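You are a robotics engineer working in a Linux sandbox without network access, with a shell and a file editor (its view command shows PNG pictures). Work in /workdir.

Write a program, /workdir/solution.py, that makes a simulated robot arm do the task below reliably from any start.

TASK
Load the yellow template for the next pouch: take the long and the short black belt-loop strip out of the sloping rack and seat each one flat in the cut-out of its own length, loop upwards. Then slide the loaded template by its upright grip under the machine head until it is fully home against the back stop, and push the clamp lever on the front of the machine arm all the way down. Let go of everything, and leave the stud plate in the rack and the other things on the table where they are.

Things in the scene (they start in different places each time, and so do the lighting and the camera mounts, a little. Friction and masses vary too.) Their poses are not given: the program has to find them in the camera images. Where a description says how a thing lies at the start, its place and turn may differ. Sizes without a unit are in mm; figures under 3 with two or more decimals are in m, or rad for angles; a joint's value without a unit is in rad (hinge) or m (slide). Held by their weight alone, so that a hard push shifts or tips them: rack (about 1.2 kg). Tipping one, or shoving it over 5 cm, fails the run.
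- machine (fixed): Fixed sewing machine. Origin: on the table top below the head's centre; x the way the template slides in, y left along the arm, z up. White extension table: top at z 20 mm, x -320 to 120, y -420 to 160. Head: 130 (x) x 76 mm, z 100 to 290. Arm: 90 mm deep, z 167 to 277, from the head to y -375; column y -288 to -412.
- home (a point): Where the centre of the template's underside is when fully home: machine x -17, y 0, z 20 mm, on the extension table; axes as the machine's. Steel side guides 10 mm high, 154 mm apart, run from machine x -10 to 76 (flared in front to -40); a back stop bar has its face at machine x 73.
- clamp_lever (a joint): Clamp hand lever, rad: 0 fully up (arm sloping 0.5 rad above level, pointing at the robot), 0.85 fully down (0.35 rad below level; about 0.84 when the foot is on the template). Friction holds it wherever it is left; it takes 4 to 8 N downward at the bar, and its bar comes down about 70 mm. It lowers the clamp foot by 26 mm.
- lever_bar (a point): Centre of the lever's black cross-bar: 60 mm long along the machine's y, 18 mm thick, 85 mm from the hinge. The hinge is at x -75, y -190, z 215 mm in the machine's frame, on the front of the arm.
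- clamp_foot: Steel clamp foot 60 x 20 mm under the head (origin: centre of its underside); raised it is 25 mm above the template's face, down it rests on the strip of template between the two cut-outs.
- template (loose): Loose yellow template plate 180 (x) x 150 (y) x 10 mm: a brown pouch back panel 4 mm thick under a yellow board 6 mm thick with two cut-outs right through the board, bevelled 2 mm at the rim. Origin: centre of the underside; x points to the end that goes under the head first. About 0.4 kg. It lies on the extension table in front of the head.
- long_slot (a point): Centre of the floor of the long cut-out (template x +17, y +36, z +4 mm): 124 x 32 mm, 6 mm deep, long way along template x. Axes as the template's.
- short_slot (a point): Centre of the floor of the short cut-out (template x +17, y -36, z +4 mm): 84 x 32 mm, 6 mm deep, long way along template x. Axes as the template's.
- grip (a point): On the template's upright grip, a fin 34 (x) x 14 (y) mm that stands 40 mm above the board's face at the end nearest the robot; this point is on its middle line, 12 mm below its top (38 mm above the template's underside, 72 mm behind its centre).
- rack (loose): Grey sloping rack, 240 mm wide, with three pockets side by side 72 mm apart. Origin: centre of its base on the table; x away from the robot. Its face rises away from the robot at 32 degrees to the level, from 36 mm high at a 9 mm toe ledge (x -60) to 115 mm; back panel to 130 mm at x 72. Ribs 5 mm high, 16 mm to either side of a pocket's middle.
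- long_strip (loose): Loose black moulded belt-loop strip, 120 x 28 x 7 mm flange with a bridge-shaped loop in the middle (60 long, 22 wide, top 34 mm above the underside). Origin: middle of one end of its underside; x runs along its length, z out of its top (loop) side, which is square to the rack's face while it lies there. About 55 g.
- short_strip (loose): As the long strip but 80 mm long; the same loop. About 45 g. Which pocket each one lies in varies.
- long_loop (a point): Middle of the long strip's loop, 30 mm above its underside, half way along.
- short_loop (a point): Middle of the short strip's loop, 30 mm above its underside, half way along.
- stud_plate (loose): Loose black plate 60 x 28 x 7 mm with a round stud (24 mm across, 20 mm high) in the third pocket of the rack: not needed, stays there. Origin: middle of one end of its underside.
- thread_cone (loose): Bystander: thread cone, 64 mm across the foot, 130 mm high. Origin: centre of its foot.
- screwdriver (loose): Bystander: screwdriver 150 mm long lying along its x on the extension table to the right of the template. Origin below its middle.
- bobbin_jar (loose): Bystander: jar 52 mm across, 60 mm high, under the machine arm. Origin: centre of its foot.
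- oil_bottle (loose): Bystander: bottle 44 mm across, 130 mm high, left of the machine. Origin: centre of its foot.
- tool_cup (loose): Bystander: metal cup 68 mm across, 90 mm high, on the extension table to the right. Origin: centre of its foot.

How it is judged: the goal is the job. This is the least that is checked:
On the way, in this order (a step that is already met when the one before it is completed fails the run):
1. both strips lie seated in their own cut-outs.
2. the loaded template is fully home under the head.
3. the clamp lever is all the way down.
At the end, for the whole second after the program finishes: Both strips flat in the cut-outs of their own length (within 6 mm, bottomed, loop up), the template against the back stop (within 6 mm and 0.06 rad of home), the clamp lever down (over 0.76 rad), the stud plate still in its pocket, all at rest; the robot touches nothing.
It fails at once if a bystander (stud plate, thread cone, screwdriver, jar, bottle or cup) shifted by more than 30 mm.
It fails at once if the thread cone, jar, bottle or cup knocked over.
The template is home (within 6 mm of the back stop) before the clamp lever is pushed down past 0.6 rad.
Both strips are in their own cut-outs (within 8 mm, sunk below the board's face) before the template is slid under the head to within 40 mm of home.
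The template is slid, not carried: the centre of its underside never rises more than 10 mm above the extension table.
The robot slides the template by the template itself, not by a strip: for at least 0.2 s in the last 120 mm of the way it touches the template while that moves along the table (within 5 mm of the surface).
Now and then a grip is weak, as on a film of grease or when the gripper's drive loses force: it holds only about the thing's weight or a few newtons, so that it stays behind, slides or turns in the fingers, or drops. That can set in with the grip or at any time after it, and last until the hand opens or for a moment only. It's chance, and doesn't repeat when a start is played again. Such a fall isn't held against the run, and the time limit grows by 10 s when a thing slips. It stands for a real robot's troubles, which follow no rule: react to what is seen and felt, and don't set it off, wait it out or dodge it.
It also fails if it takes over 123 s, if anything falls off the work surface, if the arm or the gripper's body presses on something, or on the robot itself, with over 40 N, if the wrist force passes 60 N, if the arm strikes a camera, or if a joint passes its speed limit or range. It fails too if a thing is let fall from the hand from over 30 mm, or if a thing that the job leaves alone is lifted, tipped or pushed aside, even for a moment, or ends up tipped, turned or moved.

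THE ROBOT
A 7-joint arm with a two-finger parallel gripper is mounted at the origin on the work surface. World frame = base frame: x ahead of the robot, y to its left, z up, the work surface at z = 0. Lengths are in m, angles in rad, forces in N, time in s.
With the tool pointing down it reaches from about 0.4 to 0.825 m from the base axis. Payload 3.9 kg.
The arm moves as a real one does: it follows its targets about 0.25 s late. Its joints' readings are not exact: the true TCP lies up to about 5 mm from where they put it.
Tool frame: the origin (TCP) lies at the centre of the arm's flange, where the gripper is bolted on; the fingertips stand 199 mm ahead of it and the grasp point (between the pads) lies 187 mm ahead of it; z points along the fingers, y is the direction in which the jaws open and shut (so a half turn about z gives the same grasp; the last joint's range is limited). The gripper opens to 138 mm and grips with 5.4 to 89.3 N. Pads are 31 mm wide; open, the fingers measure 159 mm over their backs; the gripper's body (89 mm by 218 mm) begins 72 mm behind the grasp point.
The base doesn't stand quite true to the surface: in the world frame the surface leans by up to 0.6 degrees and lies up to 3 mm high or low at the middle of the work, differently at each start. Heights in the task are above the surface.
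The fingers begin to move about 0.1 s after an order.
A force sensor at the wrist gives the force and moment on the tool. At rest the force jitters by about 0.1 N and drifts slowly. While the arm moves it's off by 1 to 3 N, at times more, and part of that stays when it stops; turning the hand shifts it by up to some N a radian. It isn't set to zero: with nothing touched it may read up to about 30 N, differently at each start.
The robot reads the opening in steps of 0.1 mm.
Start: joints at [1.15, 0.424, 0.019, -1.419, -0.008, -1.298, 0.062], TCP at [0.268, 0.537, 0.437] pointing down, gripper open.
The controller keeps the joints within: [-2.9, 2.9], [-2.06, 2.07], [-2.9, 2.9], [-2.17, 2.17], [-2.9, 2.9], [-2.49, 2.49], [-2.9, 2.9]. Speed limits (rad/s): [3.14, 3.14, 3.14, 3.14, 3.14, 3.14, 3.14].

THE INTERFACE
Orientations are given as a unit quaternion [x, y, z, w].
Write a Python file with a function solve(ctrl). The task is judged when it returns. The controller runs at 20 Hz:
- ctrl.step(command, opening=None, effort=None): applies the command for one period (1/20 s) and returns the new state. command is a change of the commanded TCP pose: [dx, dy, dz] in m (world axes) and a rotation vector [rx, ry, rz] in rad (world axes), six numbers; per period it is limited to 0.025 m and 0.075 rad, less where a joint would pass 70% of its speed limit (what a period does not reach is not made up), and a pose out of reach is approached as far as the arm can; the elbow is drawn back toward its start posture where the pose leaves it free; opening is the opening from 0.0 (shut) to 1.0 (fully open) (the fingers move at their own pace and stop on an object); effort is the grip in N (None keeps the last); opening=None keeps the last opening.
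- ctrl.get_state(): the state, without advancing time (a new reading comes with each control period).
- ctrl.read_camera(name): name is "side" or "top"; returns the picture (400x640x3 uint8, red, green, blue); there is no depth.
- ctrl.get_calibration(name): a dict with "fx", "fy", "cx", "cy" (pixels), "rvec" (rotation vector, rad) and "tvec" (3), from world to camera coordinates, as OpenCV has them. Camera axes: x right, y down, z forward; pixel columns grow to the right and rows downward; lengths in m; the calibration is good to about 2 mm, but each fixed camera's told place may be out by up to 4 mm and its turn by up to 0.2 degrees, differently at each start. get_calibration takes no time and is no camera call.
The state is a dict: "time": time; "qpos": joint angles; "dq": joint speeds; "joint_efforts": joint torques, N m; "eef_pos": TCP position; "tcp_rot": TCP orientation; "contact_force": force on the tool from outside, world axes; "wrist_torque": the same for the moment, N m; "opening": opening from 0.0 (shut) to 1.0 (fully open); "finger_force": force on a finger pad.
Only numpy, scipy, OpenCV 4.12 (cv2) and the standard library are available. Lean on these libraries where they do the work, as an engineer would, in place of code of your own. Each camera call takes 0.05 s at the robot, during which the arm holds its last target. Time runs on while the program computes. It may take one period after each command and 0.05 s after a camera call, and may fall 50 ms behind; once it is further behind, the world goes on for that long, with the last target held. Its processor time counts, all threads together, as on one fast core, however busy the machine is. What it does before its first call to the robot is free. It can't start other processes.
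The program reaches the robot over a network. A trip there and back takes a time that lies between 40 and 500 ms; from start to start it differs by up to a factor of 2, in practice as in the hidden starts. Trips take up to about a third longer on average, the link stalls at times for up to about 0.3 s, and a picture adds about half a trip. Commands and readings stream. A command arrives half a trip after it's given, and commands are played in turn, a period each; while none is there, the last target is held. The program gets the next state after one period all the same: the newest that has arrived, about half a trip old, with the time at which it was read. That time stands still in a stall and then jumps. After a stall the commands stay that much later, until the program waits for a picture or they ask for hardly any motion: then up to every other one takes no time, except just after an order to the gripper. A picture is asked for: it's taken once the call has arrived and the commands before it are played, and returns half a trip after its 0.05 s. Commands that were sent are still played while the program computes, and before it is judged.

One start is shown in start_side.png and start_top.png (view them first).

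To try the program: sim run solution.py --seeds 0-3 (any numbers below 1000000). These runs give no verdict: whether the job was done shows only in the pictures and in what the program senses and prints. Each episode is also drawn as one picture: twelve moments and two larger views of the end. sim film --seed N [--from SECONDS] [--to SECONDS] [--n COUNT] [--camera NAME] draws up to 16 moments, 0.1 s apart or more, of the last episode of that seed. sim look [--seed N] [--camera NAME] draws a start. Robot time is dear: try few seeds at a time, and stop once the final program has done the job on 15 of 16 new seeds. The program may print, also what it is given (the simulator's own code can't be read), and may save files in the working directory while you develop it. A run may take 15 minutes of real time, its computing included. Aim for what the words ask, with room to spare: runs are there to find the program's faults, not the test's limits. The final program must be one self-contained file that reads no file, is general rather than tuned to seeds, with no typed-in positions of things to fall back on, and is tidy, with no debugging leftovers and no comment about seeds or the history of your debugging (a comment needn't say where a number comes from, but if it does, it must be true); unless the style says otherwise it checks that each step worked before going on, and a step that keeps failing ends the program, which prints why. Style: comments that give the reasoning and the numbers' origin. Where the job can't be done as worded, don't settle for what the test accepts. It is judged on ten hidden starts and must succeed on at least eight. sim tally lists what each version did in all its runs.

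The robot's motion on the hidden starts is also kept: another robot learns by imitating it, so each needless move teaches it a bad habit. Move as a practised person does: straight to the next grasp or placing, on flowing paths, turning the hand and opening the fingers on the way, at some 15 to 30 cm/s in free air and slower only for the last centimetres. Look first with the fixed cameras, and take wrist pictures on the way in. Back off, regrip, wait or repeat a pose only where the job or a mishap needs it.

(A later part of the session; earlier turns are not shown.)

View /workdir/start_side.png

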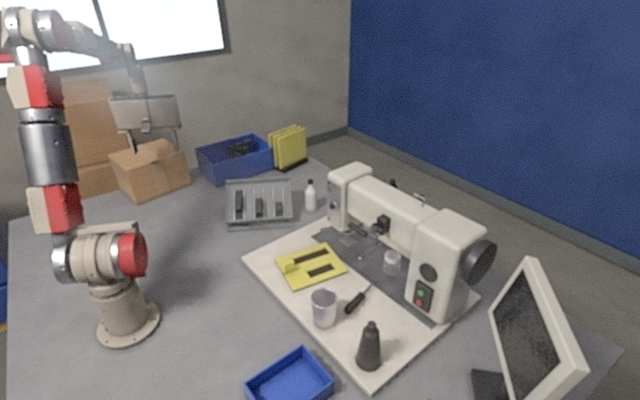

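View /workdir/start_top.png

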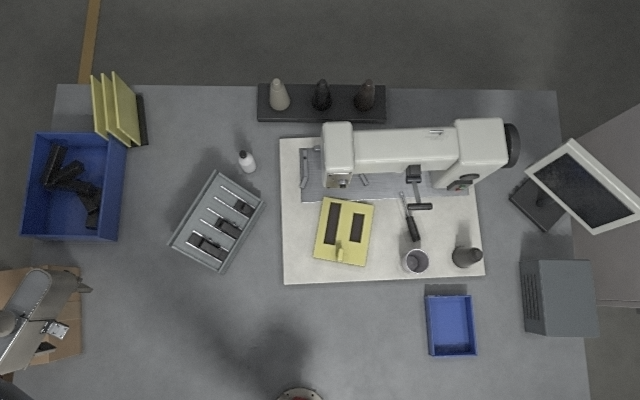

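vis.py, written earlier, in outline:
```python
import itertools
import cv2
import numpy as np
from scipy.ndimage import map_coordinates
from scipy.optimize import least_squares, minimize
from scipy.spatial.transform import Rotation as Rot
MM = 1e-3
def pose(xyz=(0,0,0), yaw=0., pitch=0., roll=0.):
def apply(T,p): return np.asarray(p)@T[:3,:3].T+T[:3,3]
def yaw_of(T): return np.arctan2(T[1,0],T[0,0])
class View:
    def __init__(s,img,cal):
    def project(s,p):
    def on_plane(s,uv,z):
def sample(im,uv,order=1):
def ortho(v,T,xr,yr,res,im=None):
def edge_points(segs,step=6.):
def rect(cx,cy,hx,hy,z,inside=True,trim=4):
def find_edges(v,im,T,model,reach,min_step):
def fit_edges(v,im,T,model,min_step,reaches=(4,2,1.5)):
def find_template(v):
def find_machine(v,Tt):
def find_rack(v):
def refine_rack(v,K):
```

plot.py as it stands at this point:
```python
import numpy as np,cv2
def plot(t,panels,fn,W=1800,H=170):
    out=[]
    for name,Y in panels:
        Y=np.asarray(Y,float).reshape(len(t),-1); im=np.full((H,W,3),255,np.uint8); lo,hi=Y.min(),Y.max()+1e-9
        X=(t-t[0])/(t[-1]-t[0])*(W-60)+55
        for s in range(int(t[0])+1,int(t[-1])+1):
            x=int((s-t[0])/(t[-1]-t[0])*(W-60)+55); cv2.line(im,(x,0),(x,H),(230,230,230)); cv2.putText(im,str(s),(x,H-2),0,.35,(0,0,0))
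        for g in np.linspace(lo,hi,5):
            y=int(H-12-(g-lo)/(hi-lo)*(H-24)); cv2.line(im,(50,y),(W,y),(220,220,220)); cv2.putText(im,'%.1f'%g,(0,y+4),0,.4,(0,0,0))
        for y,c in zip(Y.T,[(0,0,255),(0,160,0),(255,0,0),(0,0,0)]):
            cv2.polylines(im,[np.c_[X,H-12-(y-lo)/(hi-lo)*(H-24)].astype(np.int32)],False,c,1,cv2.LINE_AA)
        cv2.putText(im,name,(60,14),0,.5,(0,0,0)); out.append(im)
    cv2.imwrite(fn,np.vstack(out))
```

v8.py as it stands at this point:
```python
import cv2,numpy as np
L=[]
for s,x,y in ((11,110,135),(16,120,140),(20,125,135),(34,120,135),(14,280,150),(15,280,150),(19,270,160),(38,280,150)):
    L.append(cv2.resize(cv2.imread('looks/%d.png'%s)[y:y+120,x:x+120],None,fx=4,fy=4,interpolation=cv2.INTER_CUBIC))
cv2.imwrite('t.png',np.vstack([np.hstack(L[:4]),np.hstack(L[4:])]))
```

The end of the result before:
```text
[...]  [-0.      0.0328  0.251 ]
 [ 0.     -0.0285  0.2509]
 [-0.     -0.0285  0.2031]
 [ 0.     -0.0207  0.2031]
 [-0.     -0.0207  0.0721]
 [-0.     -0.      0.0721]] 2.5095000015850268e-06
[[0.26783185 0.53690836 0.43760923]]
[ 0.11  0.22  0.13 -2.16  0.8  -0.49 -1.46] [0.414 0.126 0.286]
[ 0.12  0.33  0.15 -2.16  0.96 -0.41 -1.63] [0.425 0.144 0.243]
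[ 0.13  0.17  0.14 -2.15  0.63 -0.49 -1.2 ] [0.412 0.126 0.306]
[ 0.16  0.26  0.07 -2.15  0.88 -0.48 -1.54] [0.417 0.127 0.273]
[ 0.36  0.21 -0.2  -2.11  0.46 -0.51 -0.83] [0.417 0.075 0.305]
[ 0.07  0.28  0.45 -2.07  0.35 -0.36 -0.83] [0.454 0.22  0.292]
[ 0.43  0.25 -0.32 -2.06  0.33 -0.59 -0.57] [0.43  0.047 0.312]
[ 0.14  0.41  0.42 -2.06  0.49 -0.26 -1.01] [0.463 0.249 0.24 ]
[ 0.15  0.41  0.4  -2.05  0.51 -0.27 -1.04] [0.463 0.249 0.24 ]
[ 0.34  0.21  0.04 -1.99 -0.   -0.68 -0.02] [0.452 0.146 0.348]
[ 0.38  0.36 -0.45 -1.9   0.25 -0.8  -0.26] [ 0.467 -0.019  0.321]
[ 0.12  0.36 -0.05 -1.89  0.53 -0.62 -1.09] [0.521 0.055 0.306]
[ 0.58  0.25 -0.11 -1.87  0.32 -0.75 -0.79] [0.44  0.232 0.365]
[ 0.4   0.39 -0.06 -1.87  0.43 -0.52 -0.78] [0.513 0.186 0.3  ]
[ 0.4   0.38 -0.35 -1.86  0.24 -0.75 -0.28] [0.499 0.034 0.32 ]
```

```bash
cd /workdir; cat > solution.py <<'E'
"""Load two belt-loop strips into a sewing template, slide it home and clamp it.

Everything is located in the top camera's picture by fitting the shapes that the task
gives. Camera and arm each have errors of several mm, more than the cut-outs forgive
(2 mm play + 2 mm bevel), so the hand is looked at twice on the way in: its top plate
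above the rack, and the nose of the held strip beside the template. Heights are found
by touch.

Frames are 4x4 matrices in m. Shapes and offsets are written in mm, as in the task.
The hand frame has its origin at the grasp point, z up the tool and y across the jaws.
"Lean" tips a frame's z back toward its -x, so that its +x end (the nose) rises.
"""
import itertools
from collections import deque, namedtuple

import cv2
import numpy as np
from scipy.ndimage import gaussian_filter1d, map_coordinates
from scipy.optimize import least_squares
from scipy.spatial.transform import Rotation

cv2.setNumThreads(1)    # processor time counts over all threads

MM = 1e-3
DEG = np.pi / 180
PERIOD = 0.05
ATTEMPTS = 4            # at any one step, before the program gives up


class Failure(Exception):
    """The job cannot go on; the message says why."""


# ------------------------------------------------------------------------ frames

def pose(xyz=(0, 0, 0), yaw=0.0, pitch=0.0, roll=0.0):
    frame = np.eye(4)
    frame[:3, :3] = Rotation.from_euler("ZYX", [yaw, pitch, roll]).as_matrix()
    frame[:3, 3] = xyz
    return frame


def at(x=0.0, y=0.0, z=0.0, yaw=0.0, lean=0.0):
    """A frame given in mm."""
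    return pose(np.array([x, y, z]) * MM, yaw, -lean)


def apply(frame, points):
    return np.asarray(points) @ frame[:3, :3].T + frame[:3, 3]


def shifted(frame, offset):
    """The frame moved by a world vector."""
    return pose(offset) @ frame


def raised(frame, mm):
    return shifted(frame, (0, 0, mm * MM))


def yaw_of(frame):
    return np.arctan2(frame[1, 0], frame[0, 0])


def relative(base, frame):
    """x, y (mm) and yaw of a frame as seen from base."""
    local = np.linalg.inv(base) @ frame
    return local[0, 3] / MM, local[1, 3] / MM, yaw_of(local)


def grid(xs, ys, z):
    return np.array([(x, y, z) for x in xs for y in ys], float) * MM


# ------------------------------------------------------------- sizes from the task

Strip = namedtuple("Strip", "name length slot_y")   # a strip's frame: middle of its underside
LONG, SHORT = Strip("long strip", 120, 36), Strip("short strip", 80, -36)
STUD_LENGTH = 60
LOOP_WIDTH, FIN_WIDTH = 22, 14
RACK_SLOPE = 32 * DEG
RACK_FACE = at(-60, 0, 36, lean=RACK_SLOPE)         # origin at the toe ledge, x up the slope
POCKETS = (-72, 0, 72)
RIBS = [y + side for y in POCKETS for side in (-18, 18)]    # middle lines; the flanks are at 16
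HOME = at(-17, 0, 20)


def slot_of(strip):
    return at(17, strip.slot_y, 4)


def lever_bar(angle):
    """Centre of the lever's bar in the machine's frame, mm."""
    return np.array([-75 - 85 * np.cos(0.5 - angle), -190, 215 + 85 * np.sin(0.5 - angle)])


# ------------------------------------------------------------ tools for pictures

class View:
    """A picture with its calibration and the channels that the models are fitted to."""

    def __init__(self, picture, calibration):
        self.rotation = Rotation.from_rotvec(calibration["rvec"]).as_matrix()
        self.translation = np.asarray(calibration["tvec"], float)
        self.focal = np.array([calibration["fx"], calibration["fy"]])
        self.centre = np.array([calibration["cx"], calibration["cy"]])
        self.eye = -self.rotation.T @ self.translation
        rgb = picture.astype(np.float32)
        grey = cv2.cvtColor(rgb, cv2.COLOR_RGB2GRAY) + 10   # the 10 tames the noise in the black
        level = cv2.GaussianBlur(grey, (0, 0), 1.0)
        self.light = np.log(grey)       # steps in it do not depend on how bright the lamps are
        self.yellow = rgb[..., :2].min(axis=2) - rgb[..., 2]
        self.yellowish = np.clip(self.yellow / level / 0.3, 0, 1)   # 1 on the board, also in shadow
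        self.bluish = (rgb[..., 2] - rgb[..., 0]) / level

    def project(self, points):
        seen = points @ self.rotation.T + self.translation
        return seen[..., :2] / seen[..., 2:] * self.focal + self.centre

    def on_level(self, pixel, z):
        """The point at height z that is seen at this pixel."""
        ray = np.append((pixel - self.centre) / self.focal, 1.0) @ self.rotation
        return self.eye + ray * (z - self.eye[2]) / ray[2]

    def read(self, image, frame, points):
        return sample(image, self.project(apply(frame, points)))


def sample(image, pixels):
    return map_coordinates(image, [pixels[..., 1], pixels[..., 0]], order=1, mode="nearest")


def search(view, guesses, radius, *cues):
    """Coarse search: slide each guessed frame up to radius pixels; return the best and its score.

    A cue is (image, model points where it should be high, model points where it should be low).
    """
    best, best_score = None, -np.inf
    for guess in guesses:
        scores = 0
        for image, high, low in cues:
            world = apply(guess, np.vstack([high, low]))
            pixels = np.rint(view.project(world)).astype(int)
            corner = pixels.min(axis=0)
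            size = pixels.max(axis=0) - corner + 1
            kernel = np.zeros(size[::-1], np.float32)
            np.add.at(kernel, tuple((pixels - corner).T[::-1]),
                      np.r_[np.full(len(high), 1 / len(high)), np.full(len(low), -1 / len(low))])
            window = cv2.getRectSubPix(image, (size + 2 * radius).tolist(), (corner + (size - 1) / 2).tolist())
            scores = scores + cv2.matchTemplate(window, kernel, cv2.TM_CCORR)
        _, score, _, peak = cv2.minMaxLoc(scores)
        if score > best_score:
            middle = world.mean(axis=0)
            moved = view.on_level(view.project(middle) + peak - radius, middle[2])
            best, best_score = shifted(guess, moved - middle), score
    return best, best_score


# Points on edges, with their directions. Seen from above, the image is higher on an edge's left.
Edges = namedtuple("Edges", "points along")


def edges(segments, spacing):
    points, along = [], []
    for a, b in np.array(segments, float):
        length = np.linalg.norm(b - a)
        count = max(1, round(length / spacing))
        points += [a + (b - a) * (i + 0.5) / count for i in range(count)]
        along += [(b - a) / length] * count
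    return Edges(np.array(points) * MM, np.array(along))


def rectangle(x, y, length, width, z, hole=False):
    """Right, front, left and rear side, less 4 mm at the corners, which blur rounds off."""
    a, b, cut = length / 2, width / 2, 4
    sides = [((x - a + cut, y - b, z), (x + a - cut, y - b, z)),
             ((x + a, y - b + cut, z), (x + a, y + b - cut, z)),
             ((x + a - cut, y + b, z), (x - a + cut, y + b, z)),
             ((x - a, y + b - cut, z), (x - a, y - b + cut, z))]
    return [side[::-1] for side in sides] if hole else sides


def flanks(model, gap):
    """Points gap mm to the high side and to the low side of the edges."""
    across = np.cross([0, 0, 1], model.along) * gap * MM
    return model.points + across, model.points - across


def find_edges(view, image, frame, model, reach, min_step):
    """Steepest rise within reach pixels across each model point: (pixels, normals, found)."""
    pixels = view.project(apply(frame, model.points))
    tangent = view.project(apply(frame, model.points + model.along * MM)) - pixels
    tangent /= np.linalg.norm(tangent, axis=1, keepdims=True)
    normal = tangent[:, ::-1] * [1, -1]
    steps = np.arange(-reach - 1, reach + 1.01, 0.25)
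    lines = pixels[:, None] + steps[:, None] * normal[:, None]
    profile = np.mean([sample(image, lines + k * tangent[:, None]) for k in (-1, 0, 1)], axis=0)
    slope = 4 * gaussian_filter1d(profile, 2.5, axis=1, order=1, mode="nearest")    # per pixel
    peak = slope[:, 3:-3].argmax(axis=1) + 3
    before, top, after = (slope[np.arange(len(peak)), peak + k] for k in (-1, 0, 1))
    found = (top > min_step) & (top >= before) & (top >= after)
    offset = steps[peak] + 0.125 * (before - after) / np.minimum(before - 2 * top + after, -1e-6)
    return pixels + offset[:, None] * normal, normal, found


def fit_edges(view, image, frame, model, min_step, reaches=(3, 2, 1.5), turn=True):
    """Sub-pixel fit in the frame's own plane; returns it and the share of points that agree."""
    for reach in reaches:
        hits, normal, found = find_edges(view, image, frame, model, reach, min_step)
        if found.sum() < 6:
            return frame, 0.0

        def moved(x):
            return frame @ at(x[0], x[1], yaw=x[2] / 100 if turn else 0)

        def misfit(x):
            return ((view.project(apply(moved(x), model.points)) - hits) * normal).sum(axis=1)[found]

        fit = least_squares(misfit, np.zeros(2 + turn), loss="cauchy", f_scale=reach / 4)
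        frame = moved(fit.x)
    return frame, np.sum(np.abs(fit.fun) < 0.8) / len(found)


# -------------------------------------------------------------- finding the things

BOARD_SIDES = rectangle(0, 0, 180, 150, 9)
TEMPLATE_EDGES = edges(BOARD_SIDES + [side for strip in (LONG, SHORT) for side in
                                      rectangle(17, strip.slot_y, strip.length + 4, 32, 7, hole=True)], 6)
# The parts of the extension table's rim that the machine does not hide.
TABLE_EDGES = edges([((-320, 155, 20), (-320, -415, 20)), ((115, 160, 20), (-315, 160, 20)),
                     ((-315, -420, 20), (-130, -420, 20)), ((120, 70, 20), (120, 155, 20))], 10)


def find_template(view):
    """Try the board's pattern on every large yellow patch (spare boards stand about, too)."""
    count, _, stats, centres = cv2.connectedComponentsWithStats((view.yellowish > 0.6).astype(np.uint8))
    guesses = [pose(view.on_level(centres[i], 20 * MM), yaw)
               for i in range(1, count) if stats[i, cv2.CC_STAT_AREA] > 1200
               for yaw in np.arange(-1, 1.01, 0.06)]
    if not guesses:
        raise Failure("nothing yellow is in view")
    template, _ = search(view, guesses, 20, (view.yellowish, *flanks(TEMPLATE_EDGES, 6)))
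    template, agreement = fit_edges(view, view.yellow, template, TEMPLATE_EDGES, 3)
    if agreement < 0.5:
        raise Failure("the template was not found")
    return template


def track_template(view, expected, radius=4):
    """The template near where it is expected, by its outline, of which part may be hidden."""
    outline = edges(BOARD_SIDES, 6)
    turns = np.linspace(-0.02, 0.02, 5) * radius
    template, _ = search(view, [expected @ at(yaw=turn) for turn in turns], radius,
                         (view.yellowish, *flanks(outline, 6)))
    return fit_edges(view, view.yellow, template, outline, 3, (2, 1.5))


def find_machine(view, template):
    """The white extension table, searched for around the template that lies on it."""
    guesses = [template @ at(z=-20, yaw=turn) @ at(170) for turn in np.arange(-0.45, 0.46, 0.02)]
    machine, _ = search(view, guesses, 25, (cv2.GaussianBlur(view.light, (0, 0), 1.0), *flanks(TABLE_EDGES, 5)))
    machine, agreement = fit_edges(view, view.light, machine, TABLE_EDGES, 0.02, (4, 2, 1.5))
    if agreement < 0.45:
        raise Failure("the machine was not found")
    return machine


def search_rack(view, machine):
    """Six bright ribs with dark parts between them.

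    The ribs alone repeat every 36 mm, and under glare the parts alone are not dark,
    so both cues are added.
    """
    ridges = cv2.morphologyEx(view.light, cv2.MORPH_TOPHAT, np.ones((5, 5), np.uint8))
    ridges = cv2.GaussianBlur(np.minimum(ridges, 0.25), (0, 0), 0.8)
    blobs = cv2.morphologyEx(cv2.medianBlur(view.light, 3), cv2.MORPH_BLACKHAT, np.ones((15, 15), np.uint8))
    blobs = 0.4 * np.minimum(blobs, 0.6)

    def on_face(*parts):
        return apply(RACK_FACE, np.vstack(parts))

    whole, filled, upper = range(5, 121, 5), range(5, STUD_LENGTH, 5), range(90, 121, 5)
    across = [y + k for y in POCKETS for k in (-9, 0, 9)]
    cues = ((ridges, on_face(grid(whole, RIBS, 4)),
             on_face(grid(whole, (-105, -36, 36, 105), 0), grid(upper, POCKETS, 0), grid((129, 132, 135), RIBS, 0))),
            (blobs, on_face(grid(filled, across, 7)),
             on_face(grid(filled, (-105, -40, -32, 32, 40, 105), 0), grid((-6, -3, 128, 133), across, 5))))
    guesses = []
    for bearing in np.arange(-1.2, 1.21, 0.24):     # along the middle of the arm's reach
        place = pose(yaw=bearing) @ at(610)
        if not -420 < relative(machine, place)[1] < 200:
            guesses += [place @ at(yaw=turn) for turn in np.arange(-1.0, 1.01, 0.07)]
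    rack, _ = search(view, guesses, 55, *cues)
    return search(view, [rack @ at(yaw=turn) for turn in np.arange(-0.15, 0.16, 0.015)], 16, *cues)[0]


def find_rack(view, machine):
    """The rack's frame and, for each part's length, the y of its pocket."""
    rack = search_rack(view, machine)
    heights = np.arange(40, 140)

    def end_evidence(y):
        """A part ends at a step from dark to light beyond which the pocket is blank."""
        lines = grid(heights, (y - 7, y, y + 7), 7)
        light = view.read(view.light, rack @ RACK_FACE, lines).reshape(-1, 3).mean(axis=1)
        step = np.zeros(len(heights))
        step[4:-6] = np.minimum(light[7:-3], light[10:]) - np.minimum(light[:-10], light[3:-7])
        step = np.tanh(step / 0.3)      # under glare the loop's edges would outvote the faint ends
        return step - [np.abs(step[i + 10:]).max(initial=0) for i in range(len(heights))]

    evidence = np.array([end_evidence(y) for y in POCKETS])
    orders = list(itertools.permutations((LONG.length, SHORT.length, STUD_LENGTH)))
    slides = np.arange(-10, 13)
    scores = np.array([[evidence[range(3), np.add(order, slide - heights[0])].sum() for slide in slides]
                       for order in orders])
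    best, slide = np.unravel_index(scores.argmax(), scores.shape)
    if scores.max() < np.sort(scores.max(axis=1))[-2] + 0.3:
        raise Failure("the parts in the rack cannot be told apart")
    pockets = dict(zip(orders[best], POCKETS))

    # The ribs give the sideways place and the turn, the parts' upper ends the place up the slope.
    ribs = edges([side for y in RIBS for side in rectangle(64, y, 118, 6, 4)[::2]], 8)
    ends = edges([((length, y + 11, 7), (length, y - 11, 7)) for length, y in pockets.items()], 2)
    model = Edges(apply(RACK_FACE, np.vstack([ribs.points, ends.points])),
                  np.vstack([ribs.along, ends.along]) @ RACK_FACE[:3, :3].T)
    rack, agreement = fit_edges(view, view.light, rack @ at(slides[slide] * np.cos(RACK_SLOPE)), model, 0.02, (2, 1.5))
    if agreement < 0.4:
        raise Failure("the rack was not found")
    return rack, pockets


def find_bottle(view, machine, rack):
    """The likeliest place, left of the machine, for a dark cap above a white shoulder."""
    spots = apply(machine, grid(range(-200, 161, 3), range(180, 420, 3), 0))
    in_rack = np.abs(apply(np.linalg.inv(rack), spots) / MM - (5, 0, 0))
    spots = spots[(in_rack[:, 0] > 85) | (in_rack[:, 1] > 135)]
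    towards = view.eye - spots.mean(axis=0)

    def ring(radius, z, degrees):
        angles = np.radians(degrees) + np.arctan2(towards[1], towards[0])
        points = np.c_[radius * np.cos(angles), radius * np.sin(angles), np.full(len(angles), z)] * MM
        return sample(view.light, view.project(spots[:, None] + points))

    cap = np.median(ring(5, 128, range(0, 360, 72)), axis=1)
    around = np.sort(ring(17, 128, range(0, 360, 36)), axis=1)[:, 2]
    shoulder = ring(16, 98, (-50, 0, 50)).min(axis=1)
    beside = ring(34, 90, (-110, -80, 80, 110)).max(axis=1)
    score = np.minimum(around - cap, 0.4) + 0.5 * np.minimum(shoulder - cap, 1.0) + np.minimum(shoulder - beside, 0.3)
    return pose(spots[score.argmax()])


def plate_edges():
    """The blue-grey inset in the gripper's cream top, as measured in pictures of the hand."""
    arc = np.radians(np.arange(0, 91, 22.5))
    quarter = np.c_[3 + 21 * np.cos(arc), 84 + 21 * np.sin(arc)]
    half = [(24, 45), *quarter, *(quarter[::-1] * (-1, 1)), (-24, 45)]  # the wrist hides the middle
    return edges([((s * a[0], s * a[1], 185), (s * b[0], s * b[1], 185))
                  for s in (1, -1) for a, b in zip(half, half[1:])], 4)


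def sighting_error(view, seen, expected, point):
    """Level vector from where a point of a frame is seen to where the arm says it is."""
    expected = apply(expected, np.multiply(point, MM))
    return expected - view.on_level(view.project(apply(seen, np.multiply(point, MM))), expected[2])


def find_plate(view, hand):
    model = plate_edges()
    # The red wrist would outshout the faint difference between inset and rim.
    middle = np.median(view.read(view.bluish, hand, grid((-8, 0, 8), (-90, -80, -70, 70, 80, 90), 185)))
    image = np.clip(view.bluish, middle - 0.12, middle + 0.05).astype(np.float32)
    found, _ = search(view, [hand], 6, (image, *flanks(model, 4)))
    return fit_edges(view, image, found, model, 0.005, (2, 1.5), turn=False)


def find_nose(view, expected, strip):
    """A held strip by the part that sticks out in front of the hand, dark on a light ground."""
    tip = strip.length / 2
    model = edges([((tip - 3, -14, 3.5), (tip - 26, -14, 3.5)), ((tip, 11, 0), (tip, -11, 0)),
                   ((tip - 26, 14, 3.5), (tip - 3, 14, 3.5))], 2.5)
    found, _ = search(view, [expected], 5, (view.light, *flanks(model, 4)))
    return fit_edges(view, view.light, found, model, 0.06, (2, 1.5), turn=False)


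def overhangs(view, template, strip):
    """How far (mm) the board's yellow is covered beyond a cut-out's right, front, left and rear side."""
    result = []
    for side in rectangle(17, strip.slot_y, strip.length + 4, 32, 8, hole=True):
        model = edges([side], 3)
        hits, _, found = find_edges(view, view.yellow, template, model, 4, 3)
        points = np.array([view.on_level(hit, template[2, 3] + 8 * MM) for hit in hits])
        beyond = (apply(np.linalg.inv(template), points) - model.points) @ np.cross([0, 0, 1], model.along[0])
        result.append(np.median(beyond[found]) / MM if found.mean() > 0.3 else np.nan)
    return np.array(result)


# ----------------------------------------------------------------- paths and room

GRASP_TO_FLANGE = 187 * MM
FAST, CAREFUL = 0.30, 0.12      # peak speeds, m/s
TURN_SPEED, ACCELERATION = 1.1, 1.2     # rad/s and m/s^2; the controller allows 1.5 rad/s


def coordinates(frame):
    return np.r_[frame[:3, 3], Rotation.from_matrix(frame[:3, :3]).as_euler("ZYX")]


def path(start, legs):
    """Hand coordinates, one row a period, along legs of (frame, peak speed).

    Each leg is a smooth step (peak speed 1.5 times the mean) that begins before the one
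    before it has ended, so the hand rounds the corners without stopping.
    """
    here, end, last, strokes = coordinates(start), 0.0, 0.0, []
    for frame, speed in legs:
        change = coordinates(frame) - here
        distance = np.linalg.norm(change[:3])
        duration = max(1.5 * distance / speed, np.sqrt(6 * distance / ACCELERATION),
                       1.5 * np.linalg.norm(change[3:]) / TURN_SPEED, 2 * PERIOD)
        begin = end - 0.5 * min(duration, last)
        strokes.append((begin, duration, change))
        here, end, last = here + change, begin + duration, duration
    times = np.arange(PERIOD, end + PERIOD, PERIOD)
    rows = np.tile(coordinates(start), (len(times), 1))
    for begin, duration, change in strokes:
        share = np.clip((times - begin) / duration, 0, 1)
        rows += np.outer(share ** 2 * (3 - 2 * share), change)
    return rows


def within_reach(hand):
    """The elbow's limit keeps the wrist 0.434 m from the shoulder, so it limits the lean.

    Shoulder 234 mm up, wrist 144 mm behind the flange: fitted to the arm's joint and TCP readings.
    """
    return np.linalg.norm(apply(hand, (0, 0, GRASP_TO_FLANGE + 144 * MM)) - (0, 0, 0.234)) > 0.44


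def most_lean(frame, limit):
    """The greatest lean, up to limit, that the arm can give the hand at this frame."""
    leans = np.arange(limit, -16 * DEG, -DEG)
    return next((lean for lean in leans if within_reach(frame @ at(lean=lean))), leans[-1])


# The hand as boxes with rounded upright edges: centre, half size, radius (mm). The task's
# 89 mm body is, in the pictures, 56 mm thick with a small housing on its -x side.
HAND_BOXES = [((0, 0, 130), (28, 109, 58), 18), ((-44, 0, 95), (19, 18, 23), 0),    # body, housing
              ((0, 0, 30), (16, 38, 42), 0), ((0, 0, 240), (24, 24, 55), 24),       # fingers, shaft
              ((0, 0, 335), (46, 85, 48), 0)]                                       # wrist


def clearance(rows, obstacles, load=None):
    """Least distance (mm) from obstacle spheres (x, y, z, radius) to the hand and its load along a path."""
    rotations = Rotation.from_euler("ZYX", rows[:, 3:]).as_matrix()
    local = (obstacles[:, :3] - rows[:, None, :3]) @ rotations
    parts = [(local, box) for box in HAND_BOXES]
    if load is not None:
        strip, grasp = load
        parts.append((apply(grasp, local), ((0, 0, 3.5), (strip.length / 2, 14, 3.5), 0)))
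    least = np.inf
    for points, (centre, half, radius) in parts:
        outside = np.maximum(np.abs(points / MM - centre) - half + (radius, radius, 0), 0)
        sideways = np.maximum(np.linalg.norm(outside[..., :2], axis=-1) - radius, 0)
        least = min(least, (np.hypot(sideways, outside[..., 2]) - obstacles[:, 3] / MM).min())
    return least


def spheres(frame, balls):
    balls = np.array(balls, float) * MM
    return np.c_[apply(frame, balls[:, :3]), balls[:, 3]]


def machine_spheres(machine):
    """Lever bar and rod, the head's front, and its knob (which ends at x -88 in the pictures)."""
    bar = lever_bar(0)
    return spheres(machine, [(*(bar + (0, y, 0)), 10) for y in range(-24, 25, 8)]
                   + [(*(bar + share * ((-75, -190, 215) - bar)), 6) for share in np.linspace(0.2, 1, 5)]
                   + [(-58, y, z, 10) for y in range(-30, 31, 15) for z in range(108, 290, 16)]
                   + [(-76, -12, 175, 14)])


def first_with_room(options, room, wanted):
    """The first option that has the wanted room, or else the roomiest."""
    rated = []
    for option in options:
        rated.append((room(option), option))
        if rated[-1][0] >= wanted:
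            break
    return max(rated, key=lambda pair: pair[0])[1]


# ------------------------------------------------------------------------ the arm

# The controller's target begins at the task's start pose (yaw from the given joint angles);
# the first readings lie a few mm off it.
START = at(268, 537, 437.5 - 187, yaw=1.1075)


class Arm:
    """Streams hand poses. Frames are as the camera sees them; bias turns them into the arm's."""

    def __init__(self, ctrl):
        self.ctrl = ctrl
        self.state = ctrl.get_state()
        self.command = START
        self.bias = np.zeros(3)
        self.order = (None, None)
        self.forces = deque([self.state["contact_force"]], maxlen=10)

    @property
    def target(self):
        return shifted(self.command, -self.bias)

    @property
    def hand(self):
        tool = pose(self.state["eef_pos"] - self.bias)
        tool[:3, :3] = Rotation.from_quat(self.state["tcp_rot"]).as_matrix() @ np.diag([1, -1, -1])
        return tool @ pose((0, 0, -GRASP_TO_FLANGE))

    @property
    def width(self):
        return self.state["opening"] * 138

    def fingers(self, width, effort=None):
        """Order an opening (mm) with the next step."""
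        self.order = (width / 138, effort)

    def step(self, frame):
        command, flange = shifted(frame, self.bias), (0, 0, GRASP_TO_FLANGE)
        turn = Rotation.from_matrix(command[:3, :3] @ self.command[:3, :3].T).as_rotvec()
        self.state = self.ctrl.step(np.r_[apply(command, flange) - apply(self.command, flange), turn], *self.order)
        self.command, self.order = command, (None, None)
        self.forces.append(self.state["contact_force"])

    def wait(self, seconds):
        for _ in range(round(seconds / PERIOD)):
            self.step(self.target)

    def free_force(self):
        """The sensor has no zero, so the last half second's readings serve as one."""
        return np.median(self.forces, axis=0)

    def follow(self, rows, stop=lambda: False):
        """True if the path was run to its end, False if stop() cut it short."""
        for row in rows:
            self.step(pose(row[:3], *row[3:]))
            if stop():
                return False
        return True

    def move(self, *legs, stop=lambda: False):
        return self.follow(path(self.target, legs), stop)

    def feel(self, direction, speed, distance, force, stop=lambda: False):
        """Creep up to distance (mm) until something resists with this force; True if it did.

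        Force is felt about 0.5 s after the command that caused it and the arm is stiff
        (about 7 N/mm), so only about 1 cm/s keeps the overshoot light.
        """
        zero, begin = self.free_force(), self.target
        creep = np.arange(0, distance * MM, speed * PERIOD)[1:]
        for travel in np.r_[creep, np.full(10, creep[-1])]:
            self.step(shifted(begin, travel * np.asarray(direction)))
            if (zero - self.state["contact_force"]) @ direction > force:
                return True
            if stop():
                break
        return False

    def look(self):
        """A picture with the hand at rest, and the state that goes with it."""
        self.wait(0.25)     # the arm's lag
        view = View(self.ctrl.read_camera("top"), self.ctrl.get_calibration("top"))
        self.state = self.ctrl.get_state()
        return view


# ------------------------------------------------------------------------ the job

GRASP_HEIGHT = 30       # the middle of the loop's bar; the fingertips stay 11 mm above the flange
STRIP_GRIP = 10         # N: 20 times the strip's weight, yet it swivels in the pads at a few N
ENTRY_PITCH = 12 * DEG
DOWN = np.array([0.0, 0.0, -1.0])


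class Job:
    def __init__(self, ctrl):
        self.arm = Arm(ctrl)
        view = self.view = View(ctrl.read_camera("top"), ctrl.get_calibration("top"))
        self.template = find_template(view)
        self.machine = find_machine(view, self.template)
        self.rack, pockets = find_rack(view, self.machine)
        bottle = find_bottle(view, self.machine, self.rack)
        self.obstacles = np.vstack([machine_spheres(self.machine),
                                    spheres(bottle, [(0, 0, 119, 14), (0, 0, 85, 24), (0, 0, 55, 24)])])
        self.pockets = {strip: self.rack @ RACK_FACE @ at(strip.length / 2, pockets[strip.length])
                        for strip in (LONG, SHORT)}
        self.rack_bias = self.template_bias = None
        self.depths = {}

    def room(self, legs, load=None, obstacles=None):
        rows = path(self.arm.target, legs)[::2]
        return clearance(rows, self.obstacles if obstacles is None else obstacles, load)

    def arc(self, leave, arrive, load=None):
        """Legs that join two lists of legs, no higher than it takes to pass the obstacles."""
        (first, _), (last, speed) = leave[-1], arrive[0]

        def legs(rise):
            top = max(first[2, 3], last[2, 3]) / MM + rise
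            over = [(raised(first, top - first[2, 3] / MM), FAST), (raised(last, top - last[2, 3] / MM), speed)]
            return leave[:-1] + over + arrive if rise else leave + arrive

        ends = min(clearance(coordinates(frame)[None], self.obstacles, load) for frame, _ in leave + arrive)
        return first_with_room(map(legs, (0, 25, 50, 75, 100)), lambda way: self.room(way, load), min(15, ends - 2))

    def grasp_for(self, lying):
        """The hand in the strip's frame: square to it, or more upright where reach or the bottle demand."""
        def room(grasp):
            poses = [lying @ at(z=lift) @ grasp for lift in (0, 25, 50)]
            if not all(map(within_reach, poses)):
                return -100 - grasp[2, 0]
            return clearance(np.array([coordinates(p) for p in poses]), self.obstacles)
        return first_with_room([at(z=GRASP_HEIGHT, lean=-tilt * DEG) for tilt in range(0, 21, 4)], room, 12)

    def reach_for(self, strip, leave):
        arm, lying = self.arm, self.pockets[strip]
        grasp = self.grasp_for(lying)
        above, there = lying @ at(z=45) @ grasp, lying @ grasp
        arm.fingers(54, STRIP_GRIP)
        if self.rack_bias is None:
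            arm.move((above, FAST))
            view = arm.look()
            seen, agreement = find_plate(view, arm.hand)
            error = sighting_error(view, seen, arm.hand, (0, 0, 185))
            print("plate", error / MM, agreement)
            if agreement < 0.25:
                raise Failure("the hand was not found in the picture")
            self.rack_bias = arm.bias = arm.bias + error
            arm.move((there, CAREFUL))
        else:
            change = arm.bias - self.rack_bias
            arm.bias = self.rack_bias
            arm.move(*self.arc([(shifted(f, change), v) for f, v in leave], [(above, FAST), (there, CAREFUL)]))
        return grasp

    def close_on(self, width, effort):
        arm = self.arm
        arm.fingers(0, effort)
        for _ in range(30):
            arm.wait(PERIOD)
            if arm.width < width + 1.5:
                return True
        return False

    def seating_legs(self, strip, grasp, lean):
        tilt = -np.arcsin(grasp[2, 0])
        pitch = lean + tilt
        slot = self.template @ slot_of(strip) @ at(-10 * np.clip(pitch, -0.25, 0.25), 0, GRASP_HEIGHT, lean=lean)
        heel = strip.length / 2 * abs(np.sin(pitch))
        return [(raised(slot, heel + 14), CAREFUL), (raised(slot, 6), 0.06)]

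    def carry_and_seat(self, strip, grasp):
        arm, load = self.arm, (strip, grasp)
        tilt = -np.arcsin(grasp[2, 0])
        leave = [(arm.target @ np.linalg.inv(grasp) @ at(3, 0, 45) @ grasp, 0.2)]

        def dropped():
            return arm.width < LOOP_WIDTH - 4

        if self.template_bias is None:
            x = min(17, -172 - relative(self.machine, self.template @ at(0, 80))[0])
            beside = self.template @ at(x, 80, 10 + GRASP_HEIGHT)
            lean = most_lean(raised(beside, 30), 22 * DEG)
            beside = raised(beside, strip.length / 2 * abs(np.sin(lean + tilt)) + 14) @ at(lean=lean)
            if not arm.move(*self.arc(leave, [(beside, FAST)], load), stop=dropped):
                return False
            view = arm.look()
            expected = arm.hand @ np.linalg.inv(grasp)
            seen, agreement = find_nose(view, expected, strip)
            error = sighting_error(view, seen, expected, (strip.length / 2, 0, 0))
            plate, pa = find_plate(view, arm.hand)
            print("nose", error / MM, agreement, "plate", sighting_error(view, plate, arm.hand, (0, 0, 185)) / MM, pa)
            self.template_bias = arm.bias = arm.bias + error
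            way = []
        else:
            change = arm.bias - self.template_bias
            arm.bias = self.template_bias
            over = self.template @ at(17, 20, 38 + GRASP_HEIGHT + 10)
            over = raised(over, strip.length / 2 * abs(np.sin(ENTRY_PITCH)))
            way = [(shifted(leave[0][0], change), 0.2)]
        limit = most_lean(self.template @ slot_of(strip) @ at(z=GRASP_HEIGHT), 14 * DEG)
        leans = sorted(np.arange(limit, -14.1 * DEG, -2 * DEG), key=lambda lean: abs(lean + tilt - ENTRY_PITCH))

        def legs(lean):
            seat = self.seating_legs(strip, grasp, lean)
            return self.arc(way, [(over @ at(lean=lean), FAST)], load) + seat if way else seat

        lean = first_with_room(leans, lambda lean: self.room(legs(lean), load, machine_spheres(self.machine)), 7)
        print("lean", lean / DEG, "tilt", tilt / DEG, "room", self.room(legs(lean), load))
        if not arm.move(*legs(lean), stop=dropped):
            return False
        felt = arm.feel(DOWN, 0.010, 18, 7, dropped)
        self.depths[strip] = (arm.hand[2, 3] - self.template[2, 3]) / MM - 4 - GRASP_HEIGHT
        print("felt", felt, self.depths[strip])
        arm.fingers(46)
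        arm.wait(0.25)
        return felt

    def fin_grasp(self):
        fin = self.template @ at(-73, 0, 40)
        return fin @ at(lean=most_lean(fin, 14 * DEG))

    def slide_home(self):
        arm = self.arm
        lean = np.arcsin(arm.target[2, 0])
        fin = at(-73, 0, 40)
        x = max(relative(self.machine, self.template)[0], -142)
        square = self.machine @ at(x, 0, 20) @ fin
        square = square @ at(lean=lean)
        near = self.machine @ HOME @ at(-4) @ fin
        near = near @ at(lean=most_lean(near, 24 * DEG))
        rows = path(arm.target, [(square, 0.08), (near, 0.13)])
        turned = np.argmax(np.abs(rows[:, 3] - rows[-1, 3]) < 0.01)
        zero = arm.free_force()

        def trouble():
            return abs(arm.width - FIN_WIDTH) > 3 or np.linalg.norm((arm.state["contact_force"] - zero)[:2]) > 20

        ok = arm.follow(rows[:turned], trouble)
        arm.fingers(0, 9)
        ok = ok and arm.follow(rows[turned:], trouble) and arm.feel(self.machine[:3, 0], 0.012, 12, 5)
        print("slide", ok, relative(self.machine @ HOME @ fin, arm.hand))
        arm.fingers(40)
        arm.wait(0.25)

    def on_bar(self, angle, height):
        return self.machine @ at(-157, -190, lever_bar(angle)[2] + 9 + 13 + height, lean=10 * DEG)

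    def push_lever(self):
        arm = self.arm
        arm.move((self.on_bar(0.84, 7), CAREFUL))
        felt = arm.feel(DOWN, 0.008, 16, 8)
        print("lever", felt, (arm.hand[2, 3] - self.on_bar(0.84, 0)[2, 3]) / MM)
        arm.move((raised(arm.target, 50) @ at(-15), 0.2))

    def run(self):
        arm = self.arm
        grasp = self.reach_for(LONG, [])
        self.close_on(LOOP_WIDTH, STRIP_GRIP)
        self.carry_and_seat(LONG, grasp)
        grasp = self.reach_for(SHORT, [(raised(arm.target, 45), 0.2)])
        view = arm.look()
        old = self.template
        self.template, q = track_template(view, self.template)
        print("moved", relative(old, self.template), q, overhangs(view, self.template, LONG), overhangs(view, self.template, SHORT))
        self.close_on(LOOP_WIDTH, STRIP_GRIP)
        self.carry_and_seat(SHORT, grasp)
        fin = self.fin_grasp()
        up = arm.target @ at(z=24)
        arm.move((up, 0.2), (fin @ at(0, -10, 36), 0.2), (fin, CAREFUL))
        view = arm.look()
        old = self.template
        self.template, q = track_template(view, self.template)
        print("moved", relative(old, self.template), q, overhangs(view, self.template, LONG), overhangs(view, self.template, SHORT))
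        self.close_on(FIN_WIDTH, 25)
        self.slide_home()
        legs = [(arm.target @ at(z=50), 0.2), (self.machine @ at(-175, -25, 275, lean=10 * DEG), FAST), (self.on_bar(0, 18), FAST)]
        print("room", self.room(legs))
        rows = path(arm.target, legs)
        arm.follow(rows[:15])
        arm.fingers(0, 20)
        arm.follow(rows[15:])
        view = arm.look()
        self.template, q = track_template(view, self.machine @ HOME)
        print("home", relative(self.machine @ HOME, self.template), q)
        self.push_lever()


def solve(ctrl):
    try:
        Job(ctrl).run()
    except Failure as failure:
        print(f"Stopped: {failure}.")
E
cat > devtail.py <<'E'


import pickle as _pk
np.set_printoptions(precision=2, suppress=True)
class _Proxy:
    def __init__(s,c): s.c=c; s.log=[]; s.pics=[]; s.job=None
    def step(s,cmd,opening=None,effort=None):
        st=s.c.step(cmd,opening,effort); s.log.append((coordinates(s.job.arm.command),st,s.job.arm.bias.copy())); return st
    def get_state(s): return s.c.get_state()
    def get_calibration(s,n): return s.c.get_calibration(n)
    def read_camera(s,n):
        im=s.c.read_camera(n); s.pics.append((im,s.c.get_calibration(n),s.c.get_state(),getattr(s.job,'template',None))); return im
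_solve=solve
_init=Job.__init__
def _i(self,ctrl): ctrl.job=self; _init(self,ctrl)
Job.__init__=_i
def solve(ctrl):
    p=_Proxy(ctrl)
    try: _solve(p)
    finally:
        j=p.job; k=round(p.pics[0][1]['tvec'][0]*1e5)%100000
        print('id',k,'t',round(ctrl.get_state()['time'],1))
        p.read_camera('top')
        _pk.dump(dict(log=p.log,pics=p.pics,M=getattr(j,'machine',None),K=getattr(j,'rack',None),pockets={s.length:v for s,v in getattr(j,'pockets',{}).items()}),open('/workdir/data/r_%d.pkl'%k,'wb'))
E
cat > off.py <<'E'
from solution import *
import solution as S, pickle,glob,time
from vis import ortho
np.set_printoptions(precision=2, suppress=True)
for f in sorted(glob.glob('data/e1_*')):
    d=pickle.load(open(f,'rb'))
    for t,p in d['pics'].items():
        if t[:3] in('pre','gri','hig','hov'):
            v=View(*p['top']); h=p['hand']; H=pose(h[:3],*h[3:]); s,a=find_plate(v,H); print(t,sighting_error(v,s,H,(0,0,185))/MM,round(a,2))
        else:
            v=View(*p['top']); T,q=track_template(v,d['T']); print(t,np.array(relative(d['T'],T)),q,overhangs(v,T,LONG),overhangs(v,T,SHORT))
G=[pickle.load(open(f,'rb')) for f in sorted(glob.glob('data/g_*'))]
cal=dict(G[0]['top_cal']); cal['rvec']=np.mean([g['top_cal']['rvec'] for g in G],0);cal['tvec']=np.mean([g['top_cal']['tvec'] for g in G],0)
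bs=[];ims=[]
for s,(im,c) in enumerate([(g['top'][0],g['top_cal']) for g in G]+[(cv2.imread('looks/%d.png'%s)[...,::-1],cal) for s in range(10,80)],6):
    v=View(im,c); v.rgb=im.astype(np.float32); T=find_template(v); M=find_machine(v,T)
    try: K,p=find_rack(v,M)
    except Failure as e: print(s,e); continue
    B=find_bottle(v,M,K); bs.append(ortho(v,B@at(z=125),(-.06,.06),(-.06,.06),.0015))
    im=ortho(v,K@RACK_FACE@at(z=7),(-.02,.15),(-.125,.125),.002).copy()
    for L,y in p.items(): cv2.circle(im,(int((125-y)/2),int((150-L)/2)),2,(255,0,0),-1)
    ims.append(im*1.3)
bs+=[bs[0]*0]*(75-len(bs)); ims+=[ims[0]*0]*(75-len(ims))
a=np.vstack([np.hstack(bs[i:i+15]) for i in range(0,75,15)]); b=np.vstack([np.hstack(ims[i:i+15]) for i in range(0,75,15)])
cv2.imwrite('s.png',np.vstack([np.pad(a,((0,0),(0,b.shape[1]-a.shape[1]),(0,0))),b])[...,::-1])
E
python3 off.py 2>&1 | grep -v WARN
```

View /workdir/s.png

```text
start [ 0.07 -0.43 -0.  ] 1.0 [-0.79 -2.15  0.85  0.17] [-1.12 -0.25  0.78  0.29]
pre120 [ 2.67  5.78 -0.  ] 0.49
grip120 [-1.41  4.72  0.  ] 0.49
high120 [ 2.39  4.3  -0.  ] 0.36
hover120 [ 0.95  0.67 -0.  ] 0.51
down120 [ 0.02 -0.14 -0.  ] 0.330188679245283 [4.87  nan  nan 2.1 ] [-0.09   nan -1.03 -0.13]
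after120 [ 0.14 -0.26 -0.  ] 0.9622641509433962 [1.99 0.12 0.52 0.25] [-0.85 -1.09  0.67  0.52]
pre80 [-4.14  5.77  0.  ] 0.34
grip80 [-2.51  7.28 -0.  ] 0.46
high80 [-0.18  3.21 -0.  ] 0.49
hover80 [0.93 0.89 0.  ] 0.66
down80 [ 0.78 -2.34  0.01] 0.4056603773584906 [ nan  nan 0.48  nan] [9.03  nan  nan  nan]
after80 [ 1.07 -2.57  0.01] 0.8301886792452831 [ 2.41 -0.22  0.3   0.17] [ 0.18 -0.31  0.81  0.63]
start [ 0.11 -0.41 -0.  ] 1.0 [-0.78 -2.11  0.46  0.34] [-1.03 -0.73  0.65  0.35]
pre120 [-7.2   6.45 -0.  ] 0.59
grip120 [-4.45 -0.06 -0.  ] 0.61
high120 [-2.98 -2.89  0.  ] 0.42
hover120 [-3.06 -4.41  0.  ] 0.43
down120 [ 0.22 -0.81 -0.01] 0.330188679245283 [-1.43   nan   nan   nan] [-0.33   nan  0.59 -0.25]
after120 [ 0.09 -0.16  0.  ] 0.9622641509433962 [0.03  nan 0.37 0.32] [-0.75 -0.02 -0.38  0.78]
pre80 [-4.45  2.06 -0.  ] 0.63
grip80 [-4.89 -0.16 -0.  ] 0.62
high80 [-3.45 -3.84  0.  ] 0.54
hover80 [-5.21 -4.21 -0.  ] 0.45
down80 [0.7  0.03 0.02] 0.41509433962264153 [ nan  nan 0.55  nan] [0.19  nan  nan  nan]
after80 [ 0.14 -0.19 -0.  ] 0.9622641509433962 [0.25  nan 0.86 0.55] [0.32 7.4  0.19 0.38]
```

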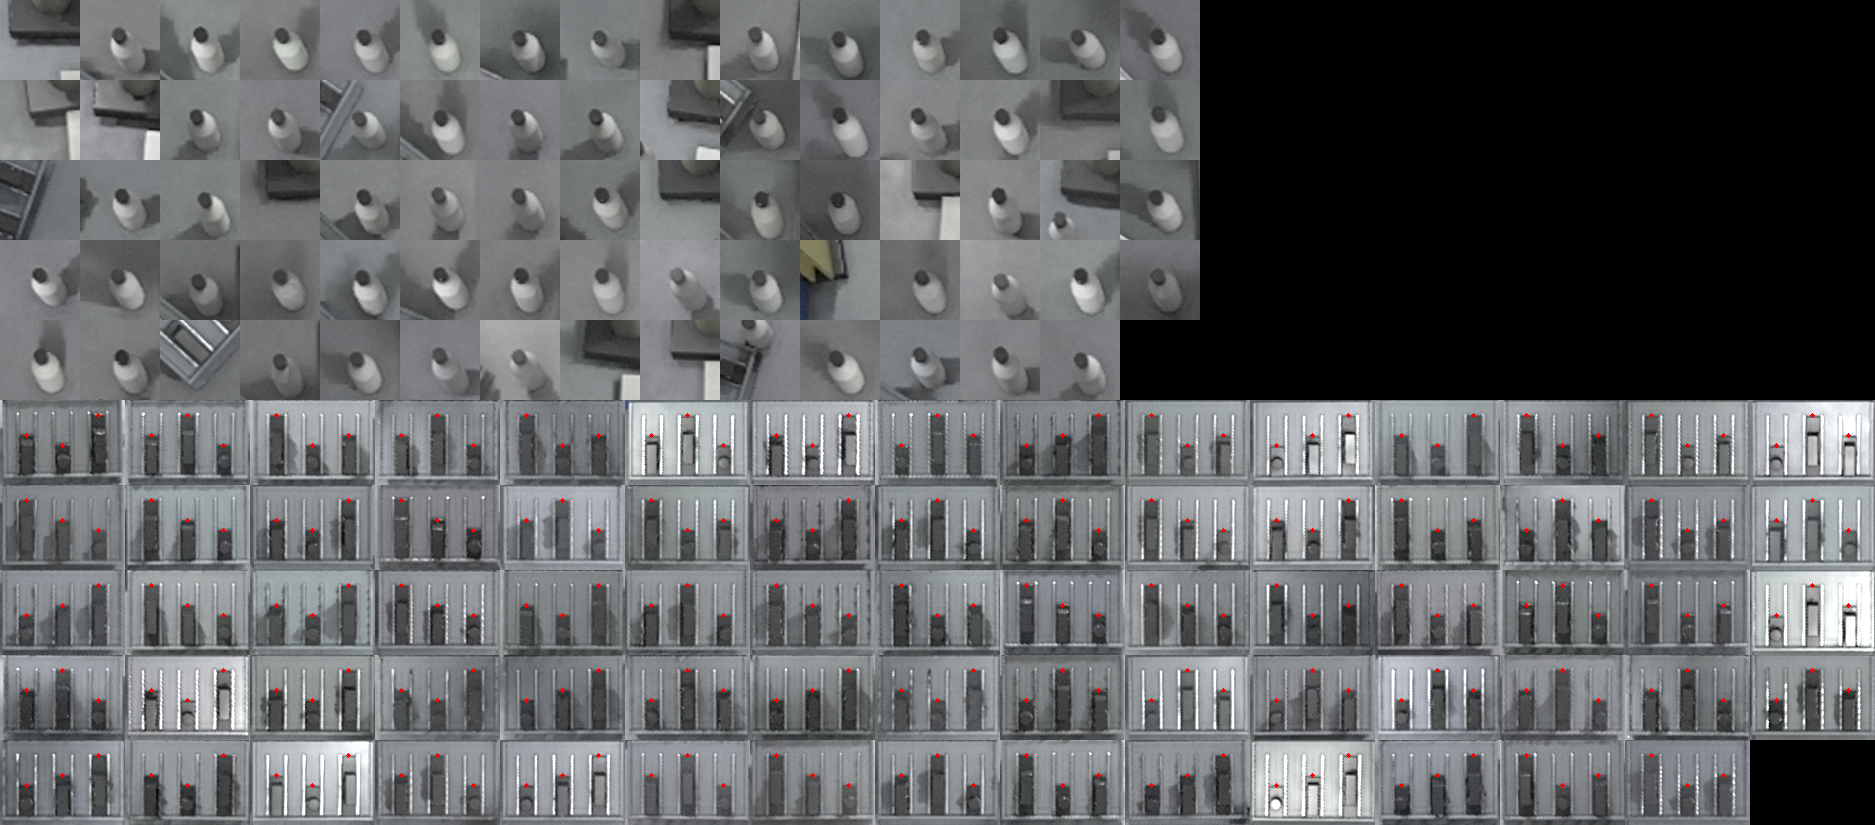

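```bash
cd /workdir; sed -i 's/grid(range(-200, 161, 3), range(180, 420, 3), 0)/grid(range(-200, 51, 3), range(180, 420, 3), 0)/' solution.py
cat > dev.sh <<'E'
cat solution.py devtail.py $EXTRA > x.py; sim run x.py --seeds $1
E
cat > rp.py <<'E'
from solution import *; from plot import plot; from vis import ortho
import pickle,sys
d=pickle.load(open('data/r_%s.pkl'%sys.argv[1],'rb')); L=d['log']; g=lambda k:np.array([l[1][k] for l in L]); t=g('time'); c=np.array([l[0] for l in L])
R=Rotation.from_quat(g('tcp_rot')); h=g('eef_pos')+R.apply([0,0,.187]); e=Rotation.from_matrix(R.as_matrix()@np.diag([1,-1,-1])).as_euler('ZYX')
F=g('contact_force'); F-=F[0]; sp=np.r_[0,np.linalg.norm(np.diff(h,axis=0),axis=1)/np.maximum(np.diff(t),.04)]
plot(t,[('z',np.c_[c[:,2],h[:,2]].clip(0,.13)*1e3),('err',(h-c[:,:3]).clip(-.006,.006)*1e3),('speed',sp*100),('rot',e/DEG),('F',F),('q4',g('qpos')[:,3]*10),('open',np.c_[g('opening')*138,g('finger_force')].clip(0,60))],'u.png')
E
cat > pics.py <<'E'
from solution import *; from vis import ortho
import pickle,sys
rows=[]
for k in sys.argv[1:]:
    d=pickle.load(open('data/r_%s.pkl'%k,'rb')); r=[]
    for im,c,st,T in d['pics'][2:][:6]:
        v=View(im,c); v.rgb=im.astype(np.float32); r.append(ortho(v,d['M']@at(z=30),(-.29,.0),(-.11,.17),.0009)[:322,:311]*1.2)
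    cv2.putText(r[0],k,(0,15),0,.6,(255,0,0)); rows.append(np.hstack(r+[r[0]*0]*(6-len(r))))
cv2.imwrite('t.png',np.vstack(rows)[...,::-1])
E
sh dev.sh 2-3
```

```text
seed 2: ran (32.09 s, 0.36 s of it while the program computed)
  peaks (forces smoothed over 0.04 s; joint_speed as a share of its limit): {'wrist_N': 32.53, 'joint_speed': 0.42}
  printed:
    plate [-6.46  5.42 -0.  ] 0.7105263157894737
    nose [ 6.05 -8.41 -0.  ] 1.0 plate [ 5.64 -5.89  0.  ] 0.5789473684210527
    lean 12.0 tilt -0.0 room 34.48348814356822
    felt True -2.8387879776087317
    moved (np.float64(1.6225193412875427), np.float64(-2.5735290015639065), np.float64(-0.008984092489554188)) 1.0 [ 0.   -1.48  1.    0.78] [-0.62 -0.54  0.32  0.59]
    lean 12.0 tilt -0.0 room 38.81814559982857
    felt True -1.018605110479868
    moved (np.float64(-1.1591905155255988), np.float64(-1.865882049484402), np.float64(-0.018265934005229165)) 0.6509433962264151 [ 0.4  -2.33  1.22   nan] [0.03 5.4  0.74 0.76]
    slide False (np.float64(1.3205814564911655), np.float64(1.0923352169337537), np.float64(0.010089232246675168))
    room 10.804113974158113
    home (np.float64(-2.0951354412821477), np.float64(-2.2710705660449677), np.float64(0.01534010729639185)) 0.6792452830188679
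    lever True -1.7762060566501592
    id 2579 t 30.2
seed 3: ran (31.11 s, 0.36 s of it while the program computed)
  peaks (forces smoothed over 0.04 s; joint_speed as a share of its limit): {'wrist_N': 24.94, 'joint_speed': 0.49}
  printed:
    plate [2.29 4.45 0.  ] 0.6447368421052632
    nose [-4.28  2.3  -0.  ] 1.0 plate [-2.21 -0.23  0.  ] 0.6578947368421053
    lean 8.000000000000002 tilt 4.0 room 41.56836943694474
    felt True 0.8953947887254898
    moved (np.float64(0.07686322575395366), np.float64(-0.28608447930459147), np.float64(-0.0037687590465537097)) 1.0 [ 0.23 -2.03  1.    0.12] [-1.24 -0.64  0.56  0.15]
    lean -3.999999999999996 tilt 19.999999999999996 room 9.520054111078707
    felt True 6.273646760786335
    moved (np.float64(0.34549319281163005), np.float64(-0.23381184467064808), np.float64(0.0005839421616895482)) 0.5943396226415094 [ 0.84 -2.41  1.23   nan] [-0.29 -1.31  1.53 -0.64]
    slide True (np.float64(1.594590695528586), np.float64(-0.8719562089965632), np.float64(0.0024818039079688445))
    room 10.804113974157985
    home (np.float64(-0.08817438537167543), np.float64(1.0324085408389971), np.float64(0.0040480019777717514)) 0.7169811320754716
    lever True -4.055755435759478
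    id 98016 t 29.3
seed 2 drawn, picture: /workdir/pics/film_8_2.png
seed 3 drawn, picture: /workdir/pics/film_8_3.png
2 run
```

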